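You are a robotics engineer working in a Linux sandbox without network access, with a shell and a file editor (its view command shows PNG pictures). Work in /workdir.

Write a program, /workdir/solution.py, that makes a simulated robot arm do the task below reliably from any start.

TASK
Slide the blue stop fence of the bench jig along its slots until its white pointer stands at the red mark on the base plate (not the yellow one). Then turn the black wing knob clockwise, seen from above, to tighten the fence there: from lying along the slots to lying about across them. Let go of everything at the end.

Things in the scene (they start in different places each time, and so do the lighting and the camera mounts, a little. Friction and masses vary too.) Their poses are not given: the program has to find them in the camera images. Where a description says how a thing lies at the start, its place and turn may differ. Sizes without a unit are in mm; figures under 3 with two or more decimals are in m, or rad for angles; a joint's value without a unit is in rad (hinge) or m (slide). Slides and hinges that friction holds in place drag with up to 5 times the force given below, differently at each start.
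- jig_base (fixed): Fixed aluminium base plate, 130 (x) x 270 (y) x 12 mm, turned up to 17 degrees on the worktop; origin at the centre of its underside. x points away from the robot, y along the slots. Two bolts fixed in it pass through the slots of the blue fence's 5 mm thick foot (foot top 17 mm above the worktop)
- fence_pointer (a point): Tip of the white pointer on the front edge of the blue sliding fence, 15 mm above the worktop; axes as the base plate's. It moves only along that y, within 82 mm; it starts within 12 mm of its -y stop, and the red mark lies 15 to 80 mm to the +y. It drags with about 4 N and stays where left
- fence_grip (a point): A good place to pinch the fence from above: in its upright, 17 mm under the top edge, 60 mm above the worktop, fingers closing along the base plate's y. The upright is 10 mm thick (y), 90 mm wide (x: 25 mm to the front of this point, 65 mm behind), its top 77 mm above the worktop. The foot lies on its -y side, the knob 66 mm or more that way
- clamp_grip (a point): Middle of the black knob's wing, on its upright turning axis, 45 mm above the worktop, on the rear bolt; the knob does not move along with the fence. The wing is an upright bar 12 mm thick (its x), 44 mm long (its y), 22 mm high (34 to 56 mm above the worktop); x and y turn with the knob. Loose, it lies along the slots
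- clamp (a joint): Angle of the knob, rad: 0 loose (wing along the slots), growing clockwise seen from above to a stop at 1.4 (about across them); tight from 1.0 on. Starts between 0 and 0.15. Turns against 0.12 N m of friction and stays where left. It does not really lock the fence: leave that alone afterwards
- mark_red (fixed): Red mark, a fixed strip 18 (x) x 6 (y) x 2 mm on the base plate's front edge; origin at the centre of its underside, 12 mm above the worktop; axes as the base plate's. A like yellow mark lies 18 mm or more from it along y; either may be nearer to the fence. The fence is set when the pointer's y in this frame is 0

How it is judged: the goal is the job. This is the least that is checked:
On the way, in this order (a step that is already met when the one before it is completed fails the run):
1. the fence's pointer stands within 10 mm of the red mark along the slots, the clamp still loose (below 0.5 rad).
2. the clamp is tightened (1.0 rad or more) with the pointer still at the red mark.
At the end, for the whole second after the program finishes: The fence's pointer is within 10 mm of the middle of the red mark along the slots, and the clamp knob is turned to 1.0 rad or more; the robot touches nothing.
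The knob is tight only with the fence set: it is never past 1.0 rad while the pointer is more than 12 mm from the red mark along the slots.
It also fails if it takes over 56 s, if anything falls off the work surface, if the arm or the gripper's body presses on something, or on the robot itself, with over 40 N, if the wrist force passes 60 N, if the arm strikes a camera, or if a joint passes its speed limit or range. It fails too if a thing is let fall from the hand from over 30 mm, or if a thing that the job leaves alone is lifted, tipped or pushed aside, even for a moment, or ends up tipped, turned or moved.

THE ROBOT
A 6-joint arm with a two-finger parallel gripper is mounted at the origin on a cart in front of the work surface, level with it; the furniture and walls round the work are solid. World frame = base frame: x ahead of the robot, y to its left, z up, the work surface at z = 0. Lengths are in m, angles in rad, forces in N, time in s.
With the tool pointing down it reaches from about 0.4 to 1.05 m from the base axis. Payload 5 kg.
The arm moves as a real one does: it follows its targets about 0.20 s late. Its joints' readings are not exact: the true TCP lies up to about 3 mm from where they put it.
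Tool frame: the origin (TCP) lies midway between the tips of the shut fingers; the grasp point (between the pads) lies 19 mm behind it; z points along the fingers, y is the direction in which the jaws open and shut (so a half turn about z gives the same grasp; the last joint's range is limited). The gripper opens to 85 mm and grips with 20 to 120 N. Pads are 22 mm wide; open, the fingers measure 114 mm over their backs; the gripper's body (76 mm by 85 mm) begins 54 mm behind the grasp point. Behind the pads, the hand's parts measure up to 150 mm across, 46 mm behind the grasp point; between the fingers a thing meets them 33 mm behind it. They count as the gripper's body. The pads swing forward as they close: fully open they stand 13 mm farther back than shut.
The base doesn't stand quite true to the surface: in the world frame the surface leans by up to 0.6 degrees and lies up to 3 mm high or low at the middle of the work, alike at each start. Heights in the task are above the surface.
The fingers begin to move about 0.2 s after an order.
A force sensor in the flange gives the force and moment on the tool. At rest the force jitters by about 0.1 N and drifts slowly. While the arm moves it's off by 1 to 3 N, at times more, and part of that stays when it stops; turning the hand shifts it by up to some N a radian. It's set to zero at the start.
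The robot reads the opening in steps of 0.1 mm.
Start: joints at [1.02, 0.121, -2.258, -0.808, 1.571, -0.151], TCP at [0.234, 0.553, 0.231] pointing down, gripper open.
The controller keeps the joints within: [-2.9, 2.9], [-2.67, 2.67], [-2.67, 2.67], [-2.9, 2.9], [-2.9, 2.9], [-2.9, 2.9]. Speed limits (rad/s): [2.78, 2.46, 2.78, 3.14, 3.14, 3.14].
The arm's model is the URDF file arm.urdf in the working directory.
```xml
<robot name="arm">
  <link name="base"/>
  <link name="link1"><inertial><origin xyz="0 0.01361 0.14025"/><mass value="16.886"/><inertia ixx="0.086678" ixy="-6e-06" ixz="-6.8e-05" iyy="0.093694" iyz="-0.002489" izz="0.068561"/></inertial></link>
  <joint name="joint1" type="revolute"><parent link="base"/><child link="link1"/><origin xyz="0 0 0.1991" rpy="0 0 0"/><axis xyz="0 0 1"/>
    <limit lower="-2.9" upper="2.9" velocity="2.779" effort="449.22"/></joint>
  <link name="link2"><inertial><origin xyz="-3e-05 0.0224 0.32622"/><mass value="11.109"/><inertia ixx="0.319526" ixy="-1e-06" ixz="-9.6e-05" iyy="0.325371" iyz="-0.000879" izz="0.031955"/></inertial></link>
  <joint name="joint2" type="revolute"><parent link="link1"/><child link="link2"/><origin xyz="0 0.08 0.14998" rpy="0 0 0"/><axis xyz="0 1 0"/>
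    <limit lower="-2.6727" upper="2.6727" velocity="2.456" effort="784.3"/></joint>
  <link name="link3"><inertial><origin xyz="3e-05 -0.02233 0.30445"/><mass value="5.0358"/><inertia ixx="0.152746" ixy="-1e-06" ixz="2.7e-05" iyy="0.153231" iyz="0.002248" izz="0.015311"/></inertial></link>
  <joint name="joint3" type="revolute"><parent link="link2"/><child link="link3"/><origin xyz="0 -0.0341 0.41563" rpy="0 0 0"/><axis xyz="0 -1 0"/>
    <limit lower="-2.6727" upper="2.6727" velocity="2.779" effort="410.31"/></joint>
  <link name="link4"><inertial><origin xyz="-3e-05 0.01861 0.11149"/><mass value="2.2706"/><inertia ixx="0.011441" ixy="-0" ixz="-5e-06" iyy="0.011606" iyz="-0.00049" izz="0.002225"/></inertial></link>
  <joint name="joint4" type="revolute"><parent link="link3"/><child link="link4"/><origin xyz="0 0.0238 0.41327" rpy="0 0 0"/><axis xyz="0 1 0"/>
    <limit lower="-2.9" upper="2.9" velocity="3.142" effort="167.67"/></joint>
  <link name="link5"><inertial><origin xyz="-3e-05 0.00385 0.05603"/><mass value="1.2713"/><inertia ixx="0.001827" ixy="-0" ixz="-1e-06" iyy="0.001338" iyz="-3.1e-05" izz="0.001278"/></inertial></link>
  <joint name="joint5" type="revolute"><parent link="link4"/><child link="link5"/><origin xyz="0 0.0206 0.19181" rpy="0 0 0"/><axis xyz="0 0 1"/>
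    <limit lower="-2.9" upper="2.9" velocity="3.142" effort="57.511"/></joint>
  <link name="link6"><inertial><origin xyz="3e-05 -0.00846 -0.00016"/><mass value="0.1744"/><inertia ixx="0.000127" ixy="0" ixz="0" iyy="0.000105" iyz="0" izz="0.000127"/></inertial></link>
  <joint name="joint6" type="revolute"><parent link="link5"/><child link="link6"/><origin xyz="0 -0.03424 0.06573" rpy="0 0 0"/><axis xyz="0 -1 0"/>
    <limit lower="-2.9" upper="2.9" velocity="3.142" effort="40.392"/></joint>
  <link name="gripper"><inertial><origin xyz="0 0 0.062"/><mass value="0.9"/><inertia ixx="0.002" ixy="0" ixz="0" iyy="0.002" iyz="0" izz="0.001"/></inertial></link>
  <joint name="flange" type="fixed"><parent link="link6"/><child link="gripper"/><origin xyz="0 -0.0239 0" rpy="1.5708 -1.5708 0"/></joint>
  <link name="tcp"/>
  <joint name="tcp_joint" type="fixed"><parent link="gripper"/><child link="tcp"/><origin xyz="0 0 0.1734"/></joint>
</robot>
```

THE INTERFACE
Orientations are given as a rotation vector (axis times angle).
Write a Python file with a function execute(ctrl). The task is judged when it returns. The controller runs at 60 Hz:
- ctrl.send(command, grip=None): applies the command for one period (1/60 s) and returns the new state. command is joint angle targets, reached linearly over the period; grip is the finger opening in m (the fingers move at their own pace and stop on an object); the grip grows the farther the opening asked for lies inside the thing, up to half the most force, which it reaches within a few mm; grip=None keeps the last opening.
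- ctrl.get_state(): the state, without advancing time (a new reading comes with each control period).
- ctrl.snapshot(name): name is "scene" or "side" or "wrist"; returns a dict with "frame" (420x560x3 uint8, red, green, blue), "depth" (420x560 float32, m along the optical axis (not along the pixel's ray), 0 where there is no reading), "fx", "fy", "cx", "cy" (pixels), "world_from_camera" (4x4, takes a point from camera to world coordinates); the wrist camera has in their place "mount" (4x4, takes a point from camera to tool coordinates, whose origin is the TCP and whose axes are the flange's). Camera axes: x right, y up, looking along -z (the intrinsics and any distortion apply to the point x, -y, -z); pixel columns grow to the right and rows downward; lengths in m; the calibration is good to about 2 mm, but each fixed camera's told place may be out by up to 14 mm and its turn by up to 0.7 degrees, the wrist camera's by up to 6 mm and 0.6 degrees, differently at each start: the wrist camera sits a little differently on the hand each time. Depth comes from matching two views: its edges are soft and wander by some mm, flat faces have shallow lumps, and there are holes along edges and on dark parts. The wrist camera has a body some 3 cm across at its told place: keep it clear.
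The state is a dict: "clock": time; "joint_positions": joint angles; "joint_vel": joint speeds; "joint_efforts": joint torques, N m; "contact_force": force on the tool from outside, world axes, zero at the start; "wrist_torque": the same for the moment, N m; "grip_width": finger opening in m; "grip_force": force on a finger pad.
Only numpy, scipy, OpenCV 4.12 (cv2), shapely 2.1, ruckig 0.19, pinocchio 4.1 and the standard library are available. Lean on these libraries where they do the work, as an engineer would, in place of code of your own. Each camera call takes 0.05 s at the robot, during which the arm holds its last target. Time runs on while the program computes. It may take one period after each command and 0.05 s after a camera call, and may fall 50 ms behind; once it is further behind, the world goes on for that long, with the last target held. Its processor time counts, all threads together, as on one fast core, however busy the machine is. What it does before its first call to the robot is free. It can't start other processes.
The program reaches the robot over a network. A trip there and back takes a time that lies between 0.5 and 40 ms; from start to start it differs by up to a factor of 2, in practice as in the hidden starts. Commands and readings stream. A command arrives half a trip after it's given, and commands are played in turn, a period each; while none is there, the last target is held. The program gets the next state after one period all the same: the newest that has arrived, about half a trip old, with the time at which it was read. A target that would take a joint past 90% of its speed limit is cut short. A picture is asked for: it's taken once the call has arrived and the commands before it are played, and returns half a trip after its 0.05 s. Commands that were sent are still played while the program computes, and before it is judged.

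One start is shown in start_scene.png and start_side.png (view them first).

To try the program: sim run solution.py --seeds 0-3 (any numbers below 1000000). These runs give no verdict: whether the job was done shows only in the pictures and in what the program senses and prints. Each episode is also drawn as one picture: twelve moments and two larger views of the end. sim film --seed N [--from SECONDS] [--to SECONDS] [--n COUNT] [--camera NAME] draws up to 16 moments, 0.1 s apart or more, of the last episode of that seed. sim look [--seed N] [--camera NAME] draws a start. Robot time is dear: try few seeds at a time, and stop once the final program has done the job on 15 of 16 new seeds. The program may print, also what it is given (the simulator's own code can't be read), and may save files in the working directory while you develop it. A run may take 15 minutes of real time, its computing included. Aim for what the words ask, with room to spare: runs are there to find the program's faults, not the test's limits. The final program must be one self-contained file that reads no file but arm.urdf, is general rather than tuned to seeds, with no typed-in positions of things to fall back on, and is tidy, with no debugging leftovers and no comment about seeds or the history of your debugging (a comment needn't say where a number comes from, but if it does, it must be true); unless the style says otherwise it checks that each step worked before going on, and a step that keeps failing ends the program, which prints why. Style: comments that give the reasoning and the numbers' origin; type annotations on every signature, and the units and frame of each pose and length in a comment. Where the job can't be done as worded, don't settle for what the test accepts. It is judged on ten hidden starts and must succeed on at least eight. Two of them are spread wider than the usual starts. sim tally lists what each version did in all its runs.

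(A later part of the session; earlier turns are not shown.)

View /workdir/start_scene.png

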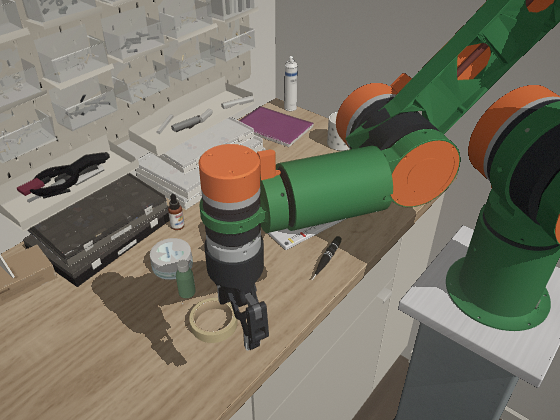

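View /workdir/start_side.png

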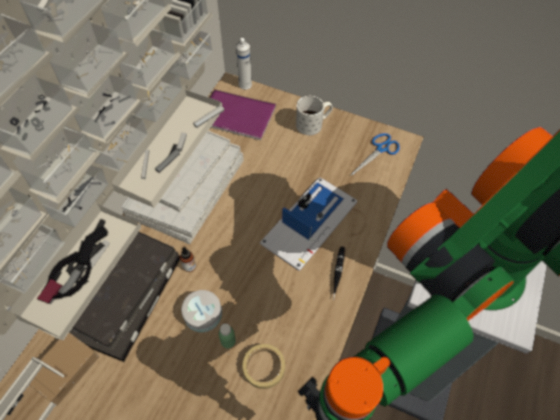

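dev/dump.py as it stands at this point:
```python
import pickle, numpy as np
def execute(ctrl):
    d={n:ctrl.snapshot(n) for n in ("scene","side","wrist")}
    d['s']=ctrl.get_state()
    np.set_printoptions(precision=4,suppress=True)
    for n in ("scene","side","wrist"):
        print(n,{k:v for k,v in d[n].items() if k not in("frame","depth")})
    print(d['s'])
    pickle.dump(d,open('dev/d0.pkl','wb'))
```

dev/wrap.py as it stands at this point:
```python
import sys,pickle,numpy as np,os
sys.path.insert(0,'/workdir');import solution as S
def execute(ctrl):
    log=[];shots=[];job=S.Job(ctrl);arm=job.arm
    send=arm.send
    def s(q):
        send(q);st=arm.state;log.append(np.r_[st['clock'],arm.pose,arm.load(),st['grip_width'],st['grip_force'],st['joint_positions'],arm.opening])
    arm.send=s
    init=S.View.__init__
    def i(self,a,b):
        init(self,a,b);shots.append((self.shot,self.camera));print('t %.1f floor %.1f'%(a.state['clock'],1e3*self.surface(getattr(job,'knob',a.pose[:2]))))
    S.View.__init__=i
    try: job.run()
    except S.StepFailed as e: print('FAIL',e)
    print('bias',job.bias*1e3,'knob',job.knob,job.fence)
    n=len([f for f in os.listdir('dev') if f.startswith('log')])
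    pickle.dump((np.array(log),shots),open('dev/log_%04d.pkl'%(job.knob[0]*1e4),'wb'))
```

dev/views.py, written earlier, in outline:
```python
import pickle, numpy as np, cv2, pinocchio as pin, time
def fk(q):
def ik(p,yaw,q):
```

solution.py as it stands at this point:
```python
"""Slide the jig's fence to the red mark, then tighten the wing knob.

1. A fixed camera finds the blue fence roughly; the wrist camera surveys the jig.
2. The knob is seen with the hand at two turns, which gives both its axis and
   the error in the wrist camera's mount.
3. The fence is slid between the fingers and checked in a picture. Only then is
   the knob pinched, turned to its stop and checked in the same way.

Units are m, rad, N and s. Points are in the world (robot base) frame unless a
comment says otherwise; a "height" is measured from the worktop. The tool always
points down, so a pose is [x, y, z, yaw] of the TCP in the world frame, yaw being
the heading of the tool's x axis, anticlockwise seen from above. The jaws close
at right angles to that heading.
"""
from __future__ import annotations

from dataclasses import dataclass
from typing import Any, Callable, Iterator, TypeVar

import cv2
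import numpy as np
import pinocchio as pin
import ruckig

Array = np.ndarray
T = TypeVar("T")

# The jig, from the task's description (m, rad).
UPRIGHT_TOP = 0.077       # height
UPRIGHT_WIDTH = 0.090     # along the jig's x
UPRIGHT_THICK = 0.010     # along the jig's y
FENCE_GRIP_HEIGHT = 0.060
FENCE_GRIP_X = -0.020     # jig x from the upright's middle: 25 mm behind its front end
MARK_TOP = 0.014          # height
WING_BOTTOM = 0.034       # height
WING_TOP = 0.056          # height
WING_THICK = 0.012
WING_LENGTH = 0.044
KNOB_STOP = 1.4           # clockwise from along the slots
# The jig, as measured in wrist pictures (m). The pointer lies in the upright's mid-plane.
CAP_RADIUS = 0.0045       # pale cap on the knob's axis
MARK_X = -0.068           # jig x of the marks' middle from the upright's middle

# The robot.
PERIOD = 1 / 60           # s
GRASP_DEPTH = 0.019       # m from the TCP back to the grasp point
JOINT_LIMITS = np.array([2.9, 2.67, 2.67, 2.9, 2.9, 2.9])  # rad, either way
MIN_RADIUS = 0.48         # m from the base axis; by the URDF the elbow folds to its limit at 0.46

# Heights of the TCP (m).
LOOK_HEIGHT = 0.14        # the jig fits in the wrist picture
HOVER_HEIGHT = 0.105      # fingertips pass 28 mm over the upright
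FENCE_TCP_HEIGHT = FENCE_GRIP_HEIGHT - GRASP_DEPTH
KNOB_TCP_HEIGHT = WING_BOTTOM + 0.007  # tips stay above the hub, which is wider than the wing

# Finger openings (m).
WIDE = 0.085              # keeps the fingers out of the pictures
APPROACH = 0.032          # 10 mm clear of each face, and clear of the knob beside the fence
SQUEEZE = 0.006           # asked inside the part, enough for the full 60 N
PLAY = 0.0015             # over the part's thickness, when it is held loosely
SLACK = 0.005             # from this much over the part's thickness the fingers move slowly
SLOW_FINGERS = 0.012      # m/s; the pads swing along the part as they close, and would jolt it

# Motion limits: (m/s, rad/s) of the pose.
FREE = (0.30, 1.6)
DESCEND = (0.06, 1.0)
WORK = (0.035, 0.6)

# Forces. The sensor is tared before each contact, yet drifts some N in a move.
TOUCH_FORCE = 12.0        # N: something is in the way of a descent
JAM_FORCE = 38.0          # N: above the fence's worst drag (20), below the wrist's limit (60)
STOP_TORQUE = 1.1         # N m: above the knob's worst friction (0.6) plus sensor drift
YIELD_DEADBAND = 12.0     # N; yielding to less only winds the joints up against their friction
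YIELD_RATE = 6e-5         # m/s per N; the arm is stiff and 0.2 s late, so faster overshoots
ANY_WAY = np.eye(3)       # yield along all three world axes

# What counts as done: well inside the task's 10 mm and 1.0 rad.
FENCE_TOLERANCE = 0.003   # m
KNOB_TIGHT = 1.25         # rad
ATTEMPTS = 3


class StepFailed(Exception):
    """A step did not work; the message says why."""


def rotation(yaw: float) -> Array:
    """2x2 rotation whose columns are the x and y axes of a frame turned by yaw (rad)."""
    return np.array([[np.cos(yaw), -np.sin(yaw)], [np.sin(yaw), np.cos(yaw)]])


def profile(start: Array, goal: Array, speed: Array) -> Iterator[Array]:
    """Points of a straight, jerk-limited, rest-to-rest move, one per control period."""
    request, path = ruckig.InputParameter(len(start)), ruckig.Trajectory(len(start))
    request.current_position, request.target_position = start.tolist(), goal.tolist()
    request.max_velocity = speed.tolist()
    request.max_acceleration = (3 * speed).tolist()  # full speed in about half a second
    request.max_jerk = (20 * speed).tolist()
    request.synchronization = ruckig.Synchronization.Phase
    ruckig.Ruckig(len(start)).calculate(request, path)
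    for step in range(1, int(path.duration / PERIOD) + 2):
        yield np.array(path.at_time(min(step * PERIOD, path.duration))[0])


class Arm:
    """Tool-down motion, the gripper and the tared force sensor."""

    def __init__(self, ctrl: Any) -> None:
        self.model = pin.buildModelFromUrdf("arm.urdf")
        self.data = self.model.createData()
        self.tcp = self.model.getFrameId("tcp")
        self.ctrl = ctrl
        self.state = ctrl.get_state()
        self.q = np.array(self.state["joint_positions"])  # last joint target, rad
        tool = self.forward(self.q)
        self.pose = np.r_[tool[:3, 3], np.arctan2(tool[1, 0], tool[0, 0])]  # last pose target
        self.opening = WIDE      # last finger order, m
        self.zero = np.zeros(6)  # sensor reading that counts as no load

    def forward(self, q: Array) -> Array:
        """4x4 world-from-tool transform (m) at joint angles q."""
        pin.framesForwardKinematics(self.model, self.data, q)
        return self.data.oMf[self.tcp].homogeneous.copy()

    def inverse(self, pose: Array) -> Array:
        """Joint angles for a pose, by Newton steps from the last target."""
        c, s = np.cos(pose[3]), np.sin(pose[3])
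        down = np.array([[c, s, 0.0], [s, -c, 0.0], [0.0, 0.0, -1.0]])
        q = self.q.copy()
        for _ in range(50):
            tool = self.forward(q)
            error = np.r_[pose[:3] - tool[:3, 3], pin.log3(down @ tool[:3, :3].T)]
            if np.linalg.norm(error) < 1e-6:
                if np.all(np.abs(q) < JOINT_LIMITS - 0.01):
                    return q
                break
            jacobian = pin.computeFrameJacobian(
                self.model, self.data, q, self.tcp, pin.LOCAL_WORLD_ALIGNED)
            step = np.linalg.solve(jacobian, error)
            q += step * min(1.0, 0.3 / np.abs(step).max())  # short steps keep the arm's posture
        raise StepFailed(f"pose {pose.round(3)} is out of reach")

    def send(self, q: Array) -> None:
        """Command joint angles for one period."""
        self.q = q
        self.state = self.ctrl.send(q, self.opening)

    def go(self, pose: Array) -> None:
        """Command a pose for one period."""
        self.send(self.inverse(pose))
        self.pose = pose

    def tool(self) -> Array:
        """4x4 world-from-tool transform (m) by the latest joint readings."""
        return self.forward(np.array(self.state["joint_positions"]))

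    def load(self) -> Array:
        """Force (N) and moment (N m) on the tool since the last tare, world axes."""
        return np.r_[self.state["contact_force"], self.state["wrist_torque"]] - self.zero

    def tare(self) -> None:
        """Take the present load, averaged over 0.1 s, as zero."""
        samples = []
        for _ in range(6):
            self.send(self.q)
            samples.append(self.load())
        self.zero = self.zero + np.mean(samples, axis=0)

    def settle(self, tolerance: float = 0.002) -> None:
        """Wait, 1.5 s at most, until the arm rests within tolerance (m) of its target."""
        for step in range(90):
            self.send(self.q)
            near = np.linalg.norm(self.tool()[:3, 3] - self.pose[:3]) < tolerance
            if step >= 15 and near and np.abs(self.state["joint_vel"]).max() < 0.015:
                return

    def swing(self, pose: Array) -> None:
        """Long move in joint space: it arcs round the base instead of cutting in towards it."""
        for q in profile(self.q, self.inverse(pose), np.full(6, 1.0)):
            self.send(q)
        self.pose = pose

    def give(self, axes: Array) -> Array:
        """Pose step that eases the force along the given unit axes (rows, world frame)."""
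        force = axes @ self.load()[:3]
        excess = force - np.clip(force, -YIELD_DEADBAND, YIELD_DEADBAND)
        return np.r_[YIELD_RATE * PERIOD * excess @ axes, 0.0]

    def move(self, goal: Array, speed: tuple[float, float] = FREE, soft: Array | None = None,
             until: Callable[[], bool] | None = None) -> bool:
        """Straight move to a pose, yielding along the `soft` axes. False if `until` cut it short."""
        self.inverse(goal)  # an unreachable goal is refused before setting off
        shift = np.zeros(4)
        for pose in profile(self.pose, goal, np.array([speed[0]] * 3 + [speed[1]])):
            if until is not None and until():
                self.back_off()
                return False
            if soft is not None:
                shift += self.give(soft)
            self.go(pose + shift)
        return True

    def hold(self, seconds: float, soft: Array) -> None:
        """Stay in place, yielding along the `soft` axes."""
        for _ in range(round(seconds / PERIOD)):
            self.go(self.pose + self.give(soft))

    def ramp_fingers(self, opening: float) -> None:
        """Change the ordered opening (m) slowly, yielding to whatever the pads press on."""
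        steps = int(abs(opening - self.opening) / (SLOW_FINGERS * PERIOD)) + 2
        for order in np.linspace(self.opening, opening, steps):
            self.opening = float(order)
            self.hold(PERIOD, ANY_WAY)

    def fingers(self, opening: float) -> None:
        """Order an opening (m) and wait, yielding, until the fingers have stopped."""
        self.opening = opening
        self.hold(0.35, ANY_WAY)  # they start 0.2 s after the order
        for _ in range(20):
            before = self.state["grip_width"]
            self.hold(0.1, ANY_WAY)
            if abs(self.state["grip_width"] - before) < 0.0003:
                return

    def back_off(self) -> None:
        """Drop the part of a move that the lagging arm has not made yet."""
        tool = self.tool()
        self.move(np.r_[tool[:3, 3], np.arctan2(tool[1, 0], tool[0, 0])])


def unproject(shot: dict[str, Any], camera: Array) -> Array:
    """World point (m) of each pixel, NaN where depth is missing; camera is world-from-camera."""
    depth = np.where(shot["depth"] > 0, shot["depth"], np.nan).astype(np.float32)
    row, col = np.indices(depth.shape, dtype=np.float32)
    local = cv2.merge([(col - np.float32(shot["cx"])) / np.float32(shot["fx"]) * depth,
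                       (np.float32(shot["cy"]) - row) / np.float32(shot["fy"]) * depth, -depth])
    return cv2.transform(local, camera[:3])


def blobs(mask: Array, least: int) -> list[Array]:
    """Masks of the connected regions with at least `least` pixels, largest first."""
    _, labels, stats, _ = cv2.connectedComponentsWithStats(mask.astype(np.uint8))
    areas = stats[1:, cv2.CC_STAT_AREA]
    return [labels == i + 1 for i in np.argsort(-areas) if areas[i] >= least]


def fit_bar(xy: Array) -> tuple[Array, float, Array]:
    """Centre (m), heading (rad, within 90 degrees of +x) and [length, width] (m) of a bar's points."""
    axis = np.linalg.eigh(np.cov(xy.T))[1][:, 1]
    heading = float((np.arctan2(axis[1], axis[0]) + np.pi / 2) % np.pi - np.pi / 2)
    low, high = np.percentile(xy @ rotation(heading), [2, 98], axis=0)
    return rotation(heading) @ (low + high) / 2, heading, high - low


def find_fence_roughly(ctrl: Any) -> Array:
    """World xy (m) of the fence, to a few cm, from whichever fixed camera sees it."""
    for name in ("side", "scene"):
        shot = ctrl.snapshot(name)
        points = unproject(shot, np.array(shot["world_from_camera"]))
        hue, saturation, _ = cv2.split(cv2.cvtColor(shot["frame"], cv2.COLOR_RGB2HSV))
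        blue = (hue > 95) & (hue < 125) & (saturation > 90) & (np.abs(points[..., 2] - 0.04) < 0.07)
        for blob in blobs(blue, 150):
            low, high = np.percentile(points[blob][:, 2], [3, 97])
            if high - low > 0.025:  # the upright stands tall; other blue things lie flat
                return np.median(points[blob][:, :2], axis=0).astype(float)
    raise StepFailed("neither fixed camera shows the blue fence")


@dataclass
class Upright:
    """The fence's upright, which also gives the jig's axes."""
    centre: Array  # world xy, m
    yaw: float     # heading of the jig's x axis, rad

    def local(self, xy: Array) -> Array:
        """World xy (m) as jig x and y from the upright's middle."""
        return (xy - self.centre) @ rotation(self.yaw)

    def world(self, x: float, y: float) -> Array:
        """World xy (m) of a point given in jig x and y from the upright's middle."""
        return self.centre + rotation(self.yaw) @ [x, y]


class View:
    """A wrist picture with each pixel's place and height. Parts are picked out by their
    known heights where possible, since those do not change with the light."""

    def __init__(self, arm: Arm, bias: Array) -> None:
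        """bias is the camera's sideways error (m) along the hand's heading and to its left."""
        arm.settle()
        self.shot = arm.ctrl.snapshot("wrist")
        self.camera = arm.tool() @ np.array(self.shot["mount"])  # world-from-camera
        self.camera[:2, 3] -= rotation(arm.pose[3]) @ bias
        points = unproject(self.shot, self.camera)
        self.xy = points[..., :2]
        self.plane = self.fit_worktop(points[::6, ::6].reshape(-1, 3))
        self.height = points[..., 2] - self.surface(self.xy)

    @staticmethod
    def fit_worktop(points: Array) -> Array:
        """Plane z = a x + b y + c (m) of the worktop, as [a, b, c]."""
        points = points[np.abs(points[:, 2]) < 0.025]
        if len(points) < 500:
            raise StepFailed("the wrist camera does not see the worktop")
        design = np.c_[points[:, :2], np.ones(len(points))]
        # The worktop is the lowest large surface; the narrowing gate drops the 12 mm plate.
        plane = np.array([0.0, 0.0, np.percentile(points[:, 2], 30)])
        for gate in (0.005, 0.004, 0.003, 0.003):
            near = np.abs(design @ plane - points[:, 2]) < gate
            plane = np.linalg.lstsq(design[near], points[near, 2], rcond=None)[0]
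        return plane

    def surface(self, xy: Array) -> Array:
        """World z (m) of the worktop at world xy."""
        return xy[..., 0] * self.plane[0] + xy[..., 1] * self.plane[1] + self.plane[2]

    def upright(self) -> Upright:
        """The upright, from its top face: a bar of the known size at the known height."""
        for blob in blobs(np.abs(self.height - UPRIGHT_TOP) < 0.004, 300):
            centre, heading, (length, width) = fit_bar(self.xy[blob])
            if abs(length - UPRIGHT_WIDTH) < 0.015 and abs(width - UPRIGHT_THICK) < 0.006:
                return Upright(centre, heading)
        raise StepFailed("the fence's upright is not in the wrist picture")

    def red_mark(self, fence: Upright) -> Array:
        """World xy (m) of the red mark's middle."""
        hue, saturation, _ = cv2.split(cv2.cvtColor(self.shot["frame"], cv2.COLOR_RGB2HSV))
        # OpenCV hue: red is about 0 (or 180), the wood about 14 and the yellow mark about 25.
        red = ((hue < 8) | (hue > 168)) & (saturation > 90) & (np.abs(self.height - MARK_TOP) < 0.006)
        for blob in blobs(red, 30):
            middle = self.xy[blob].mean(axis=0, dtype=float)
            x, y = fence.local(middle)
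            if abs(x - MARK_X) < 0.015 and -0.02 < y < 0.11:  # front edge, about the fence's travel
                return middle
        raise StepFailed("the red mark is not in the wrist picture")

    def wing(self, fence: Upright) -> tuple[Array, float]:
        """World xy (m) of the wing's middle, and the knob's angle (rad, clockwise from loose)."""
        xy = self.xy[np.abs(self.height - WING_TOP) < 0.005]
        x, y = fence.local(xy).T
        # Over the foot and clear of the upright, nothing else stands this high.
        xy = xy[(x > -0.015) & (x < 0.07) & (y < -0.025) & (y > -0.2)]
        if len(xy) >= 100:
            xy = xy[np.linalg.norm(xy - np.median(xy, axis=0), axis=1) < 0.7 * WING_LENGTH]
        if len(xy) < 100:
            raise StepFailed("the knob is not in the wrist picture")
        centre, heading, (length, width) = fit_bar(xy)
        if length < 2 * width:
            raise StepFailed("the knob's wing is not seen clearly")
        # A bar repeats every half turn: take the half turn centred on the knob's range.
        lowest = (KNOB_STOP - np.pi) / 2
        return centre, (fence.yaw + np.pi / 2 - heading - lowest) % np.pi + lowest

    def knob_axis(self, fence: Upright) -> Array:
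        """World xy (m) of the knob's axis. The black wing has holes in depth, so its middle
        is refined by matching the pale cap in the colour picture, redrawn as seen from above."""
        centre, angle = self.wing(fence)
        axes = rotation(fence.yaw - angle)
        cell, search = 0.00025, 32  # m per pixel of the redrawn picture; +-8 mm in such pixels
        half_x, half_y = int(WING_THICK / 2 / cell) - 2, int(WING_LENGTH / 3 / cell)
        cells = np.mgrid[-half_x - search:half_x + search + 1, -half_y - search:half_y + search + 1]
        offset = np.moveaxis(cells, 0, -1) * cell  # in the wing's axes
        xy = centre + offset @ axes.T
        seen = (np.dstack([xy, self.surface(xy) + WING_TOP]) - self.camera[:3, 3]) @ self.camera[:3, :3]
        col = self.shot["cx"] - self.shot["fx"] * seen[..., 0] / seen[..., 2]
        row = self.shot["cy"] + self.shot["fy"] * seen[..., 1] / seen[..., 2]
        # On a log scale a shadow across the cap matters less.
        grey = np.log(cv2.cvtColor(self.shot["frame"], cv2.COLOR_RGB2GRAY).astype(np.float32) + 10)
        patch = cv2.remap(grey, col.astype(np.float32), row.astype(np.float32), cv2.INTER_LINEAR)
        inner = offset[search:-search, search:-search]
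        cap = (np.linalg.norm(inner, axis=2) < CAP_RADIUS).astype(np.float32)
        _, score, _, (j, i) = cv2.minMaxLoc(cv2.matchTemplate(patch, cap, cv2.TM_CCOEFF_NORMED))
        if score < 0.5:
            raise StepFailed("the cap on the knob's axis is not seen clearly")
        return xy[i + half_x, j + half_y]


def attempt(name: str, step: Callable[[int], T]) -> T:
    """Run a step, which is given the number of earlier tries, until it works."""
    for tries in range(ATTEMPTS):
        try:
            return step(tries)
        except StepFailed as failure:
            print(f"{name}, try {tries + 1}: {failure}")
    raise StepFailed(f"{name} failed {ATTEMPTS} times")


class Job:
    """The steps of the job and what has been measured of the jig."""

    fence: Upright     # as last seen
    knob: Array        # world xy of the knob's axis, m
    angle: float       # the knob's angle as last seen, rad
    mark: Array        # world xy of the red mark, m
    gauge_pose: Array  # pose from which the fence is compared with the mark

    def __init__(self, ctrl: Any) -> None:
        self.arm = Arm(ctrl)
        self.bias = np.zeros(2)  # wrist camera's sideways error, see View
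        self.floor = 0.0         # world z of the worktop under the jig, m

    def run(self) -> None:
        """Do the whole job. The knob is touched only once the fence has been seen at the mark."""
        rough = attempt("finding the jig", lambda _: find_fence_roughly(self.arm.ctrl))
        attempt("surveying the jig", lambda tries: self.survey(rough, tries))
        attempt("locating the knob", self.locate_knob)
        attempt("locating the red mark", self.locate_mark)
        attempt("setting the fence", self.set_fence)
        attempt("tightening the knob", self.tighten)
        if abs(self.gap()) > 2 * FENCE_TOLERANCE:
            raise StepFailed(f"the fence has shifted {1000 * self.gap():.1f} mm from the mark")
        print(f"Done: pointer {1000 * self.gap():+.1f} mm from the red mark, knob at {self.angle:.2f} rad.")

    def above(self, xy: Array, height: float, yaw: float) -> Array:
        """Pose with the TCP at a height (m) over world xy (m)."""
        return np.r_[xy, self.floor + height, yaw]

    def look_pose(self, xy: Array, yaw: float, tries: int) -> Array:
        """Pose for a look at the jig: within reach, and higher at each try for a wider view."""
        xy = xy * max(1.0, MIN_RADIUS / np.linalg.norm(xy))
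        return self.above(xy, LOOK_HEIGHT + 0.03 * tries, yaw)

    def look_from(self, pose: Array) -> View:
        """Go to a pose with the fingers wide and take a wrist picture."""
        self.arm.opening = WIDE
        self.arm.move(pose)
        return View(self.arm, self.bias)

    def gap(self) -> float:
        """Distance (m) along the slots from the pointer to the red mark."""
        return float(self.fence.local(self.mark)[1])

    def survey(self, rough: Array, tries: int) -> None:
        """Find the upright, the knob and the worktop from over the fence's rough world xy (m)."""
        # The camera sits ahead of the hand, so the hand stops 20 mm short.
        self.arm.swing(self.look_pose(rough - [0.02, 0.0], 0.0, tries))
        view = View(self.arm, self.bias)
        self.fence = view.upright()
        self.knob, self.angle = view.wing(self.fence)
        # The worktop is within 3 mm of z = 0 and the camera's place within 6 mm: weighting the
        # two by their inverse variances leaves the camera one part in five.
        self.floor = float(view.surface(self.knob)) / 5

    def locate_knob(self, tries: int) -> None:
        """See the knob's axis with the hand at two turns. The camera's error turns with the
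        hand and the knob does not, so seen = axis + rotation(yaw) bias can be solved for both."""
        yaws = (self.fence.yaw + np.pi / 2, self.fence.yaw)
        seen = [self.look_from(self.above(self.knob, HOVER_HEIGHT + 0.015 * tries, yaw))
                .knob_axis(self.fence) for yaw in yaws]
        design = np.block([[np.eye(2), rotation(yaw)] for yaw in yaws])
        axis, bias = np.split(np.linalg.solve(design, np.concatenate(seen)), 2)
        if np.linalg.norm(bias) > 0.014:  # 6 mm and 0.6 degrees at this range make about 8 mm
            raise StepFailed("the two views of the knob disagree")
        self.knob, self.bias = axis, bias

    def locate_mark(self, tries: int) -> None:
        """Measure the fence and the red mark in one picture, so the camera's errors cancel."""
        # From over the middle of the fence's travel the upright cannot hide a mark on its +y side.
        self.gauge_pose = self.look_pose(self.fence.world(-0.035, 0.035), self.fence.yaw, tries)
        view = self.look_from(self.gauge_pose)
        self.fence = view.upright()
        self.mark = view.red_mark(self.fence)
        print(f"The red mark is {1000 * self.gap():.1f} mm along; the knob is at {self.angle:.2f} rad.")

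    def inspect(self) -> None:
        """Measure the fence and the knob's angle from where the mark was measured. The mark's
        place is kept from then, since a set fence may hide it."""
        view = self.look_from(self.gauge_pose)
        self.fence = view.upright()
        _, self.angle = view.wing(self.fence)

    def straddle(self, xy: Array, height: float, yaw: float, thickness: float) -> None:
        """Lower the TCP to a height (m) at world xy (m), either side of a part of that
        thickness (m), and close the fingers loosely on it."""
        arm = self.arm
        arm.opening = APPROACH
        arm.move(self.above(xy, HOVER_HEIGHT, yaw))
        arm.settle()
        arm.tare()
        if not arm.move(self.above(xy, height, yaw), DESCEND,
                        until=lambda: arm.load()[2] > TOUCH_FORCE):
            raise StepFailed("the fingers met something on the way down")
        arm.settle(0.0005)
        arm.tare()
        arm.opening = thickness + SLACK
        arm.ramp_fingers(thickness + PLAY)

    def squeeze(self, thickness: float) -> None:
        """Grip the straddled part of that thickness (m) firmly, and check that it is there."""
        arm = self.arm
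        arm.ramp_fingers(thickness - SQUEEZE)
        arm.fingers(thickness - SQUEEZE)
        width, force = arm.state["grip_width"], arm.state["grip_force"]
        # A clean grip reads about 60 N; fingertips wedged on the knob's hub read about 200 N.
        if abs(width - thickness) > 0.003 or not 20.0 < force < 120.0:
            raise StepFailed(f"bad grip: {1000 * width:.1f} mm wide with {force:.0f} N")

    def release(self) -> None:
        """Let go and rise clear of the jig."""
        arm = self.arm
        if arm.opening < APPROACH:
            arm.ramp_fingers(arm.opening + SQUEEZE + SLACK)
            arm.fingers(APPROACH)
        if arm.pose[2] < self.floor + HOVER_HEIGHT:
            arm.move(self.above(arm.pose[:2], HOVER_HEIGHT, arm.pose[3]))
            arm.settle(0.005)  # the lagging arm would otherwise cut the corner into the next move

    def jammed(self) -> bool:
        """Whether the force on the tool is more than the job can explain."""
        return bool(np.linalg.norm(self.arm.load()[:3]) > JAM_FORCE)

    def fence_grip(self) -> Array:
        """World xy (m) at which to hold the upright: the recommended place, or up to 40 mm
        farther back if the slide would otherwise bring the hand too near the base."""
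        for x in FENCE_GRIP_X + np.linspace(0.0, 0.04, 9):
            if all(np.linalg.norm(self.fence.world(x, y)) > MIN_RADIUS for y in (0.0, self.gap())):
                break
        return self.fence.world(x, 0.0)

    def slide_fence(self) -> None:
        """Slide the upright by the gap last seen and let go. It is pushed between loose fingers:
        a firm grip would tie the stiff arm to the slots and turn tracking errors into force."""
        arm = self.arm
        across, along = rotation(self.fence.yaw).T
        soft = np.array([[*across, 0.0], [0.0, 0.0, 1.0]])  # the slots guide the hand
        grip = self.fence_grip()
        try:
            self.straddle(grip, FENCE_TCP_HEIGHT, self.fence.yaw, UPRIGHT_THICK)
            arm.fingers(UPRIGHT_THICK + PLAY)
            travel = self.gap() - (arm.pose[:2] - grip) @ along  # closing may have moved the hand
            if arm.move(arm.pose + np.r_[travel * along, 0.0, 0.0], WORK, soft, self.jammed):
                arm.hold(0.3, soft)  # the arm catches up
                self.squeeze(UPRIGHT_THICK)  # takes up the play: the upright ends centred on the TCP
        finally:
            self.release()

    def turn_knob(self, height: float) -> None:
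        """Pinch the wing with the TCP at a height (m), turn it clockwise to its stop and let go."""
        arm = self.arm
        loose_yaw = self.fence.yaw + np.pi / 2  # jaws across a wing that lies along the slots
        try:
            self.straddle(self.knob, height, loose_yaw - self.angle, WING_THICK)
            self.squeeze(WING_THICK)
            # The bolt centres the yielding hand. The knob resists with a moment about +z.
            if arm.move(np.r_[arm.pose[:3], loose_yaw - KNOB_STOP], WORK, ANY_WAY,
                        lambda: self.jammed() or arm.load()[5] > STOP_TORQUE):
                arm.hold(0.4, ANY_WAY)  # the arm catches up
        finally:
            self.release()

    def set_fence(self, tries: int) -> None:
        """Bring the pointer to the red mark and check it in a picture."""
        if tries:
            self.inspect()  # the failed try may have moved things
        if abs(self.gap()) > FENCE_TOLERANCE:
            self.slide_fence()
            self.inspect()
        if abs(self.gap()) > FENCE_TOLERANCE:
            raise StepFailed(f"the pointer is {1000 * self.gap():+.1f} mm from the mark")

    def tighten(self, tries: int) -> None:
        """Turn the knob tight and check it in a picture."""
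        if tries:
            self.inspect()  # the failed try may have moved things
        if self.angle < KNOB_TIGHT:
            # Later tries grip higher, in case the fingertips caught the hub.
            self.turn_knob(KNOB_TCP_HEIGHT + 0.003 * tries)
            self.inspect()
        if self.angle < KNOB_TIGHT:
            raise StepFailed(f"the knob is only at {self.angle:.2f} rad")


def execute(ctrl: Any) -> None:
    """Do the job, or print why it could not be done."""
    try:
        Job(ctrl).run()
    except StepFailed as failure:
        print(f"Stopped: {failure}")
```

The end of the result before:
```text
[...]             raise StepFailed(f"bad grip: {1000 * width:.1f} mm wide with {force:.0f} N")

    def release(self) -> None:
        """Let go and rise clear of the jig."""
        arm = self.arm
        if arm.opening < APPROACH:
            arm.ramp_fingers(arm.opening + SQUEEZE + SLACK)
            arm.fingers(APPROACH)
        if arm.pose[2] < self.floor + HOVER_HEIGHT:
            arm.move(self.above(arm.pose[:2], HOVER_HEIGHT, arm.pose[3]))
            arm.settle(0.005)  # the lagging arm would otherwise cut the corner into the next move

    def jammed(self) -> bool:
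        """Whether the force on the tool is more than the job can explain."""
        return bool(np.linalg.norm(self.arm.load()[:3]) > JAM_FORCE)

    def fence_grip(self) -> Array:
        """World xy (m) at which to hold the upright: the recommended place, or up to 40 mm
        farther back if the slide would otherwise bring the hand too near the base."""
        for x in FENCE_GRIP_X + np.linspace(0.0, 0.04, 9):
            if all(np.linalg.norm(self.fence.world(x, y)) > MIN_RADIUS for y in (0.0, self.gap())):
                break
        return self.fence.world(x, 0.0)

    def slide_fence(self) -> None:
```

```bash
cd /workdir; sim run dev/dump.py --seeds 215 >/dev/null; python - <<'E'
import pickle,numpy as np,cv2,solution as S
np.set_printoptions(precision=3,suppress=True)
d=pickle.load(open('dev/d0.pkl','rb'));out=[]
for n in('side','scene'):
    s=d[n];P=S.unproject(s,s['world_from_camera']);h=cv2.cvtColor(s['frame'],cv2.COLOR_RGB2HSV)
    for sat in(90,60,40):
        b=(h[...,0]>95)&(h[...,0]<125)&(h[...,1]>sat)&(abs(P[...,2]-.04)<.07)
        for m in S.blobs(b,40):print(n,sat,m.sum(),np.median(P[m],0),np.percentile(P[m][:,2],[3,97]),np.median(h[m],0))
    H=cv2.applyColorMap(np.clip((np.nan_to_num(P[...,2])+.02)/.15*255,0,255).astype('u1'),cv2.COLORMAP_JET);H[s['depth']==0]=0
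    out.append(np.hstack([s['frame'][...,::-1],H]))
cv2.imwrite('m.png',cv2.resize(np.vstack(out),None,fx=1.5,fy=1.5))
E
rm -f dev/log*; sim run dev/wrap.py --seeds 212 | head -14; python - <<'E'
import pickle,glob,numpy as np,sys
sys.path.insert(0,'/workdir/dev');from views import fk
np.set_printoptions(precision=1,suppress=True,linewidth=200)
L,_=pickle.load(open(glob.glob('/workdir/dev/log*')[0],'rb'))
for r in L[L[:,11]<.014][::9]:
    T=fk(r[13:19]);print('%.2f'%r[0],r[1:4]*1e3,'yaw %.3f'%r[4],'err',(T[:3,3]-r[1:4])*1e3,'F',r[5:8],'Mz %.2f w %.1f g %.0f o %.1f'%(r[10],r[11]*1e3,r[12],r[-1]*1e3))
E
```

View /workdir/m.png

```text
side 90 75 [ 0.426 -0.291  0.009] [0.003 0.014] [105. 116. 106.]
side 60 156 [ 0.428 -0.303  0.009] [0.    0.015] [106.   97.5 102. ]
side 40 356 [ 0.586 -0.109  0.021] [0.012 0.054] [117.  48. 101.]
side 40 194 [ 0.429 -0.304  0.009] [0.001 0.015] [106.  90. 101.]
seed 212: ran (34.65 s, 0.38 s of it while the program computed)
  peaks (forces smoothed over 0.04 s; joint_speed as a share of its limit): {'wrist_N': 30.39, 'joint_speed': 0.56}
  printed:
    t 2.6 floor 0.2
    t 4.8 floor 0.2
    t 6.8 floor 0.1
    t 8.2 floor -1.6
    The red mark is 64.4 mm along; the knob is at 0.00 rad.
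    t 20.4 floor -1.6
    t 33.2 floor -1.0
    Done: pointer +1.2 mm from the red mark, knob at 1.42 rad.
    bias [-6.14238729  3.62665464] knob [0.623891   0.01759703] Upright(centre=array([0.57408584, 0.14707182]), yaw=0.17504062829396272)
seed 212 drawn, picture: /workdir/pics/film_43_212.png
1 run
12.42 [565.2  81.3  40.9] yaw 0.173 err [ 0.  -0.1  0. ] F [ 0.2  0.1 -0.2] Mz -0.01 w 13.9 g 0 o 11.5
12.57 [565.2  81.3  40.9] yaw 0.173 err [ 0.  -0.1  0. ] F [ 0.2  0.1 -0.1] Mz 0.00 w 11.8 g 0 o 11.5
12.72 [565.2  81.3  40.9] yaw 0.173 err [ 0.  -0.1  0. ] F [ 0.3  0.  -0.1] Mz -0.00 w 11.5 g 0 o 11.5
12.87 [565.2  81.3  40.9] yaw 0.173 err [ 0.  -0.1  0. ] F [ 0.   0.  -0.1] Mz -0.01 w 11.5 g 0 o 11.5
13.02 [565.1  82.2  40.9] yaw 0.173 err [ 0.2 -1.   0. ] F [ 0.1 -0.1  0.3] Mz -0.00 w 11.5 g 0 o 11.5
13.17 [564.5  85.4  40.9] yaw 0.173 err [ 0.7 -3.9  0. ] F [-0.1  0.  -0.1] Mz -0.00 w 11.5 g 0 o 11.5
13.32 [563.6  90.3  40.9] yaw 0.173 err [ 1.3 -6.7  0.1] F [-0.4 -4.4 -0.2] Mz -0.04 w 11.5 g 2 o 11.5
13.47 [562.7  95.6  40.9] yaw 0.173 err [ 1.5 -7.6  0. ] F [-2.7 -5.4  0.2] Mz -0.04 w 11.5 g 2 o 11.5
13.62 [561.8 100.8  40.9] yaw 0.173 err [ 1.6 -7.7  0.1] F [-2.9 -5.4 -0. ] Mz -0.05 w 11.5 g 2 o 11.5
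13.77 [560.9 106.1  40.9] yaw 0.173 err [ 1.6 -7.7  0. ] F [-2.1 -5.  -0.4] Mz -0.06 w 11.5 g 2 o 11.5
13.92 [560.  111.3  40.9] yaw 0.173 err [ 1.6 -7.7  0. ] F [-0.6 -4.5 -1.2] Mz -0.04 w 11.5 g 2 o 11.5
14.07 [559.  116.6  40.9] yaw 0.173 err [ 1.5 -7.6  0.1] F [ 2.8 -4.2 -3.4] Mz -0.01 w 11.5 g 2 o 11.5
14.22 [558.1 121.8  40.9] yaw 0.173 err [ 1.5 -7.6  0.1] F [ 4.2 -3.7 -1.9] Mz -0.02 w 11.5 g 2 o 11.5
14.37 [557.2 127.1  40.9] yaw 0.173 err [ 1.3 -7.6  0.1] F [ 4.1 -4.1 -0.7] Mz -0.02 w 11.5 g 2 o 11.5
14.52 [556.3 132.3  40.9] yaw 0.173 err [ 1.3 -7.6  0.2] F [ 3.4 -4.  -3.4] Mz -0.02 w 11.5 g 2 o 11.5
14.67 [555.4 137.6  40.9] yaw 0.173 err [ 1.4 -7.6  0.1] F [ 0.5 -4.3  1. ] Mz -0.04 w 11.5 g 2 o 11.5
14.82 [554.6 142.1  40.9] yaw 0.173 err [ 1.2 -6.8  0.1] F [ 0.5 -4.1  0.7] Mz -0.03 w 11.5 g 2 o 11.5
14.97 [554.2 144.3  40.9] yaw 0.173 err [ 0.8 -4.3  0.1] F [ 0.5 -4.3  2. ] Mz -0.04 w 11.5 g 2 o 11.5
15.12 [554.1 144.7  40.9] yaw 0.173 err [ 0.3 -1.5  0.1] F [ 0.5 -4.5  2.9] Mz -0.05 w 11.5 g 2 o 11.5
15.27 [554.1 144.7  40.9] yaw 0.173 err [ 0.1 -0.4  0.1] F [-0.  -3.9  3.4] Mz -0.06 w 11.5 g 2 o 11.5
15.42 [554.1 144.7  40.9] yaw 0.173 err [ 0.1 -0.3  0.1] F [ 0.1 -4.   4.1] Mz -0.05 w 11.5 g 2 o 11.5
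15.57 [554.1 144.7  40.9] yaw 0.173 err [ 0.1 -0.2  0.1] F [ 0.4 -4.1  4.4] Mz -0.05 w 11.5 g 2 o 9.7
15.72 [554.1 144.7  40.9] yaw 0.173 err [ 0.1 -0.1  0.1] F [ 0.4 -3.8  4. ] Mz -0.04 w 10.9 g 2 o 7.9
15.87 [554.1 144.7  40.9] yaw 0.173 err [ 0.1 -0.   0.1] F [-3.3 -4.4 12.3] Mz -0.28 w 9.6 g 32 o 6.2
16.02 [554.1 144.7  40.9] yaw 0.173 err [ 0.1 -0.   0.1] F [-6.2 -5.3 18.5] Mz -0.29 w 9.4 g 59 o 4.4
16.17 [554.1 144.7  40.9] yaw 0.173 err [ 0.1 -0.   0. ] F [-6.6 -5.2 18.4] Mz -0.30 w 9.4 g 59 o 4.0
16.32 [554.1 144.7  41. ] yaw 0.173 err [ 0.1 -0.  -0. ] F [-6.2 -5.1 18.2] Mz -0.29 w 9.4 g 59 o 4.0
16.47 [554.1 144.7  41.1] yaw 0.173 err [ 0.1 -0.  -0.1] F [-6.7 -5.1 18.4] Mz -0.30 w 9.4 g 59 o 4.0
16.62 [554.1 144.7  41.1] yaw 0.173 err [ 0.1 -0.  -0.2] F [-6.1 -5.4 18.3] Mz -0.29 w 9.4 g 59 o 5.2
16.77 [554.1 144.7  41.2] yaw 0.173 err [ 0.1 -0.  -0.2] F [-6.2 -5.4 18.5] Mz -0.29 w 9.4 g 59 o 7.0
16.92 [554.1 144.7  41.2] yaw 0.173 err [ 0.1 -0.  -0.3] F [-6.4 -5.2 18.2] Mz -0.30 w 9.4 g 59 o 8.8
17.07 [554.1 144.7  41.3] yaw 0.173 err [ 0.1 -0.  -0.3] F [-5.7 -5.  19.4] Mz -0.29 w 9.4 g 59 o 10.6
17.22 [554.1 144.7  41.4] yaw 0.173 err [ 0.1 -0.  -0.4] F [-3.6 -4.7 16. ] Mz -0.28 w 9.6 g 39 o 12.4
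17.37 [554.1 144.7  41.4] yaw 0.173 err [-0.5  0.3 -1. ] F [ 0.8 -0.4 -0.1] Mz 0.01 w 11.3 g 0 o 14.2
17.52 [554.1 144.7  41.4] yaw 0.173 err [-0.4  0.4 -0.8] F [ 0.6 -0.4  0.1] Mz 0.01 w 13.0 g 0 o 32.0
25.40 [623.9  17.6  40.9] yaw 1.718 err [-0.  0.  0.] F [ 0.1  0.2 -0.2] Mz -0.00 w 13.3 g 0 o 10.3
25.55 [623.9  17.6  40.9] yaw 1.718 err [-0.1 -0.  -0. ] F [-14.7  -2.   12.2] Mz -0.12 w 11.8 g 14 o 8.6
25.70 [623.8  17.6  40.9] yaw 1.718 err [ 0. -0.  0.] F [-20.4  -1.7  20.8] Mz -0.19 w 10.7 g 51 o 6.8
25.85 [623.8  17.6  41. ] yaw 1.718 err [ 0.1 -0.  -0. ] F [-21.3  -1.6  21.9] Mz -0.20 w 10.6 g 59 o 6.0
26.00 [623.7  17.6  41.1] yaw 1.718 err [ 0.2 -0.  -0.1] F [-21.3  -1.7  21.6] Mz -0.20 w 10.6 g 59 o 6.0
26.15 [623.6  17.6  41.1] yaw 1.718 err [ 0.3 -0.  -0.2] F [-21.4  -1.8  21.6] Mz -0.19 w 10.6 g 59 o 6.0
26.30 [623.5  17.6  41.2] yaw 1.718 err [ 0.4 -0.  -0.3] F [-20.9  -1.7  21.8] Mz -0.19 w 10.6 g 59 o 6.0
26.45 [623.4  17.6  41.3] yaw 1.699 err [ 0.5 -0.  -0.4] F [-21.3  -1.9  21.7] Mz -0.20 w 10.6 g 59 o 6.0
26.60 [623.4  17.6  41.4] yaw 1.640 err [ 0.6 -0.  -0.4] F [-21.3  -2.   17.3] Mz 0.32 w 10.6 g 59 o 6.0
26.75 [623.3  17.6  41.4] yaw 1.553 err [ 0.6 -0.  -0.4] F [-22.1  -3.1  14.5] Mz 0.36 w 10.5 g 59 o 6.0
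26.90 [623.2  17.6  41.5] yaw 1.463 err [ 0.6 -0.  -0.4] F [-19.3  -3.7  11.7] Mz 0.36 w 10.5 g 59 o 6.0
27.05 [623.1  17.6  41.5] yaw 1.373 err [ 0.6 -0.1 -0.4] F [-18.2  -2.7  11.9] Mz 0.37 w 10.5 g 59 o 6.0
27.20 [623.1  17.6  41.5] yaw 1.283 err [ 0.6 -0.  -0.5] F [-18.7  -3.5  12.8] Mz 0.38 w 10.5 g 59 o 6.0
27.35 [623.   17.6  41.5] yaw 1.193 err [ 0.6 -0.  -0.5] F [-16.9  -3.7  12.8] Mz 0.40 w 10.5 g 59 o 6.0
27.50 [623.   17.6  41.5] yaw 1.103 err [ 0.5 -0.  -0.5] F [-17.1  -4.1  12. ] Mz 0.41 w 10.5 g 59 o 6.0
27.65 [622.9  17.6  41.5] yaw 1.013 err [ 0.5 -0.  -0.5] F [-17.2  -3.7  12.9] Mz 0.42 w 10.5 g 59 o 6.0
27.80 [622.9  17.6  41.5] yaw 0.923 err [ 0.5 -0.  -0.5] F [-16.7  -2.9  13.8] Mz 0.41 w 10.5 g 59 o 6.0
27.95 [622.8  17.6  41.5] yaw 0.833 err [ 0.5  0.  -0.5] F [-17.8  -3.1  13.7] Mz 0.43 w 10.5 g 59 o 6.0
28.10 [622.8  17.6  41.5] yaw 0.743 err [ 0.5  0.  -0.5] F [-17.   -2.7  14.3] Mz 0.43 w 10.5 g 59 o 6.0
28.25 [622.7  17.6  41.6] yaw 0.653 err [ 0.5  0.  -0.6] F [-16.6  -2.1  13.7] Mz 0.46 w 10.5 g 59 o 6.0
28.40 [622.7  17.6  41.6] yaw 0.563 err [ 0.4  0.1 -0.6] F [-16.   -1.1  13.8] Mz 0.44 w 10.5 g 59 o 6.0
28.55 [622.7  17.6  41.6] yaw 0.473 err [ 0.4  0.1 -0.6] F [-15.4  -0.1  13.3] Mz 0.45 w 10.5 g 59 o 6.0
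28.70 [622.6  17.6  41.6] yaw 0.393 err [ 0.4  0.1 -0.6] F [-15.8   0.4  14.1] Mz 0.47 w 10.5 g 59 o 6.0
28.85 [622.6  17.6  41.6] yaw 0.348 err [ 0.4  0.1 -0.6] F [-15.6   1.6  13. ] Mz 0.46 w 10.5 g 59 o 6.0
29.00 [622.6  17.6  41.6] yaw 0.339 err [ 0.4  0.2 -0.6] F [-15.4   1.3  13.3] Mz 0.46 w 10.5 g 59 o 6.0
29.15 [622.5  17.6  41.6] yaw 0.339 err [ 0.4  0.2 -0.6] F [-14.7   1.5  12.6] Mz 0.46 w 10.5 g 59 o 6.0
29.30 [622.5  17.6  41.6] yaw 0.339 err [ 0.4  0.2 -0.6] F [-13.9   1.5  12.2] Mz 0.44 w 10.5 g 59 o 6.0
29.45 [622.5  17.6  41.6] yaw 0.339 err [ 0.4  0.2 -0.6] F [-13.2   1.7  11.9] Mz 0.44 w 10.5 g 59 o 6.4
29.60 [622.5  17.6  41.6] yaw 0.339 err [ 0.4  0.2 -0.6] F [-12.9   1.5  11.5] Mz 0.44 w 10.5 g 59 o 8.2
29.75 [622.5  17.6  41.6] yaw 0.339 err [ 0.4  0.2 -0.6] F [-12.6   1.7  11.2] Mz 0.44 w 10.5 g 59 o 9.9
29.90 [622.5  17.6  41.6] yaw 0.339 err [ 0.4  0.2 -0.6] F [-12.7   1.9  11.5] Mz 0.43 w 10.5 g 59 o 11.7
30.05 [622.5  17.6  41.6] yaw 0.339 err [ 0.4  0.2 -0.6] F [-11.4   1.5   8.5] Mz 0.45 w 10.7 g 49 o 13.5
30.20 [622.5  17.6  41.6] yaw 0.339 err [ 0.4  0.2 -0.6] F [ 0.8 -1.1 -2.2] Mz 0.12 w 12.3 g 2 o 15.2
```

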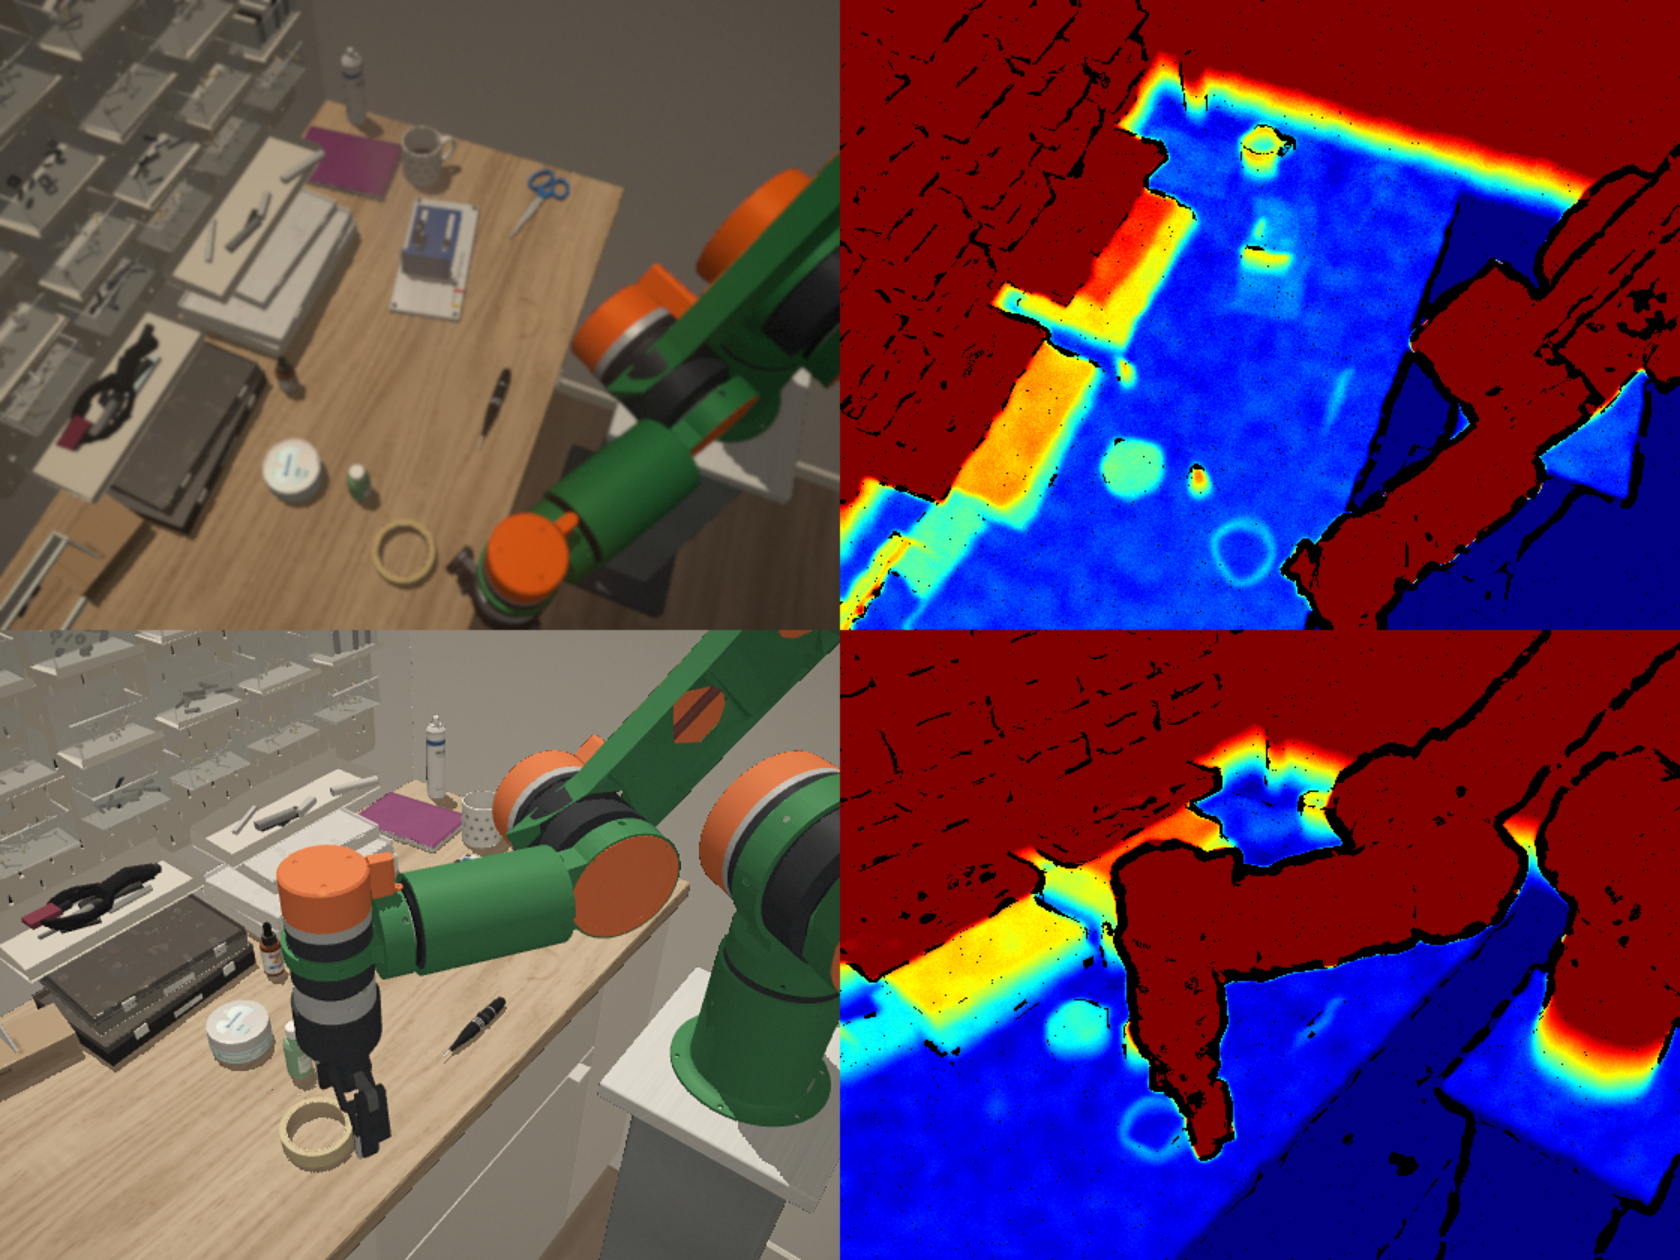

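```bash
cd /workdir; python - <<'E'
s=open('solution.py').read()
def r(a,b):
    global s
    assert s.count(a)==1,a
    s=s.replace(a,b)
a=s.index('def find_fence_roughly');b=s.index('@dataclass')
s=s[:a]+'''def find_fence_roughly(arm: Arm, tries: int) -> Array:
    """World xy (m) of the fence, to a few cm, from whichever camera sees it."""
    names = ("side", "scene")
    if tries:
        # Glare or the arm can hide the fence from the fixed cameras. Turning the base to face
        # straight ahead brings the wrist camera over the bench for another point of view.
        bearing = np.arctan2(arm.pose[1], arm.pose[0])
        arm.swing(np.array([np.hypot(*arm.pose[:2]), 0.0, arm.pose[2], arm.pose[3] - bearing]))
        arm.settle()
        names = ("wrist",) + names
    for name in names:
        shot = arm.ctrl.snapshot(name)
        camera = arm.tool() @ shot["mount"] if name == "wrist" else np.array(shot["world_from_camera"])
        points = unproject(shot, camera)
        hue, saturation, _ = cv2.split(cv2.cvtColor(shot["frame"], cv2.COLOR_RGB2HSV))
        blue = (hue > 95) & (hue < 125) & (saturation > SATURATION[tries])
        for blob in blobs(blue & (np.abs(points[..., 2] - 0.04) < 0.07), 150):
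            low, high = np.percentile(points[blob][:, 2], [3, 97])
            if high - low > 0.025:  # the upright stands tall; other blue things lie flat
                return np.median(points[blob][:, :2], axis=0).astype(float)
    raise StepFailed("no camera shows the blue fence")


'''+s[b:]
r("lambda _: find_fence_roughly(self.arm.ctrl)","lambda tries: find_fence_roughly(self.arm, tries)")
r("ATTEMPTS = 3\n","ATTEMPTS = 3\nSATURATION = (90, 65, 40)  # least for a colour (of 255) at each try, since glare washes it out\n")
r('''    def red_mark(self, fence: Upright) -> Array:
        """World xy (m) of the red mark's middle."""''','''    def red_mark(self, fence: Upright, least_saturation: int) -> Array:
        """World xy (m) of the red mark's middle."""''')
r('''(saturation > 90) & (np.abs(self.height - MARK_TOP) < 0.006)
        for blob in blobs(red, 30):
''','''(saturation > least_saturation)
        for blob in blobs(red & (np.abs(self.height - MARK_TOP) < 0.006), 30):
''')
r('''            if abs(x - MARK_X) < 0.015 and -0.02 < y < 0.11:  # front edge, about the fence's travel
''','''            # A narrow strip on the front edge, within about the fence's travel.
            narrow = np.ptp(fence.local(self.xy[blob])[:, 1]) < 2.5 * MARK_WIDTH
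            if narrow and abs(x - MARK_X) < 0.015 and -0.02 < y < 0.11:
''')
r("MARK_TOP = 0.014          # height\n","MARK_TOP = 0.014          # height\nMARK_WIDTH = 0.006        # along the jig's y\n")
r("view.red_mark(self.fence)","view.red_mark(self.fence, SATURATION[tries])")
r("JAM_FORCE = 38.0          # N:","EASY_FORCE = 25.0         # N: a grip's own load is eased to this before the knob is turned\nJAM_FORCE = 42.0          # N:")
r('''    def ramp_fingers(''','''    def ease(self) -> None:
        """Yield, 1.5 s at most, until the force on the tool is small."""
        for _ in range(15):
            if np.linalg.norm(self.load()[:3]) < EASY_FORCE:
                return
            self.hold(0.1, ANY_WAY)

    def ramp_fingers(''')
r('''            self.squeeze(WING_THICK)
''','''            self.squeeze(WING_THICK)
            arm.ease()
''')
open('solution.py','w').write(s)
E
sim run solution.py --seeds 215; sim run solution.py --seeds 300-303 | grep -v -e drawn -e printed
```

```text
seed 215: ran (34.98 s)
  peaks (forces smoothed over 0.04 s; joint_speed as a share of its limit): {'wrist_N': 18.18, 'joint_speed': 0.55}
  printed:
    finding the jig, try 1: no camera shows the blue fence
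    The red mark is 26.0 mm along; the knob is at 0.16 rad.
    Done: pointer +0.0 mm from the red mark, knob at 1.38 rad.
seed 215 drawn, picture: /workdir/pics/film_44_215.png
1 run
seed 300: ran (34.16 s, 0.65 s of it while the program computed)
  peaks (forces smoothed over 0.04 s; joint_speed as a share of its limit): {'wrist_N': 16.7, 'joint_speed': 0.59}
    The red mark is 56.9 mm along; the knob is at 0.07 rad.
    Done: pointer +0.5 mm from the red mark, knob at 1.38 rad.
seed 301: ran (35.01 s, 0.41 s of it while the program computed)
  peaks (forces smoothed over 0.04 s; joint_speed as a share of its limit): {'wrist_N': 12.58, 'joint_speed': 0.55}
    The red mark is 60.9 mm along; the knob is at 0.12 rad.
    Done: pointer +1.6 mm from the red mark, knob at 1.39 rad.
seed 302: ran (33.31 s, 0.59 s of it while the program computed)
  peaks (forces smoothed over 0.04 s; joint_speed as a share of its limit): {'wrist_N': 15.35, 'joint_speed': 0.56}
    The red mark is 34.1 mm along; the knob is at 0.07 rad.
    Done: pointer -0.4 mm from the red mark, knob at 1.39 rad.
seed 303: ran (33.57 s)
  peaks (forces smoothed over 0.04 s; joint_speed as a share of its limit): {'wrist_N': 13.27, 'joint_speed': 0.57}
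    The red mark is 59.2 mm along; the knob is at 0.15 rad.
    Done: pointer +0.4 mm from the red mark, knob at 1.39 rad.
4 run
```

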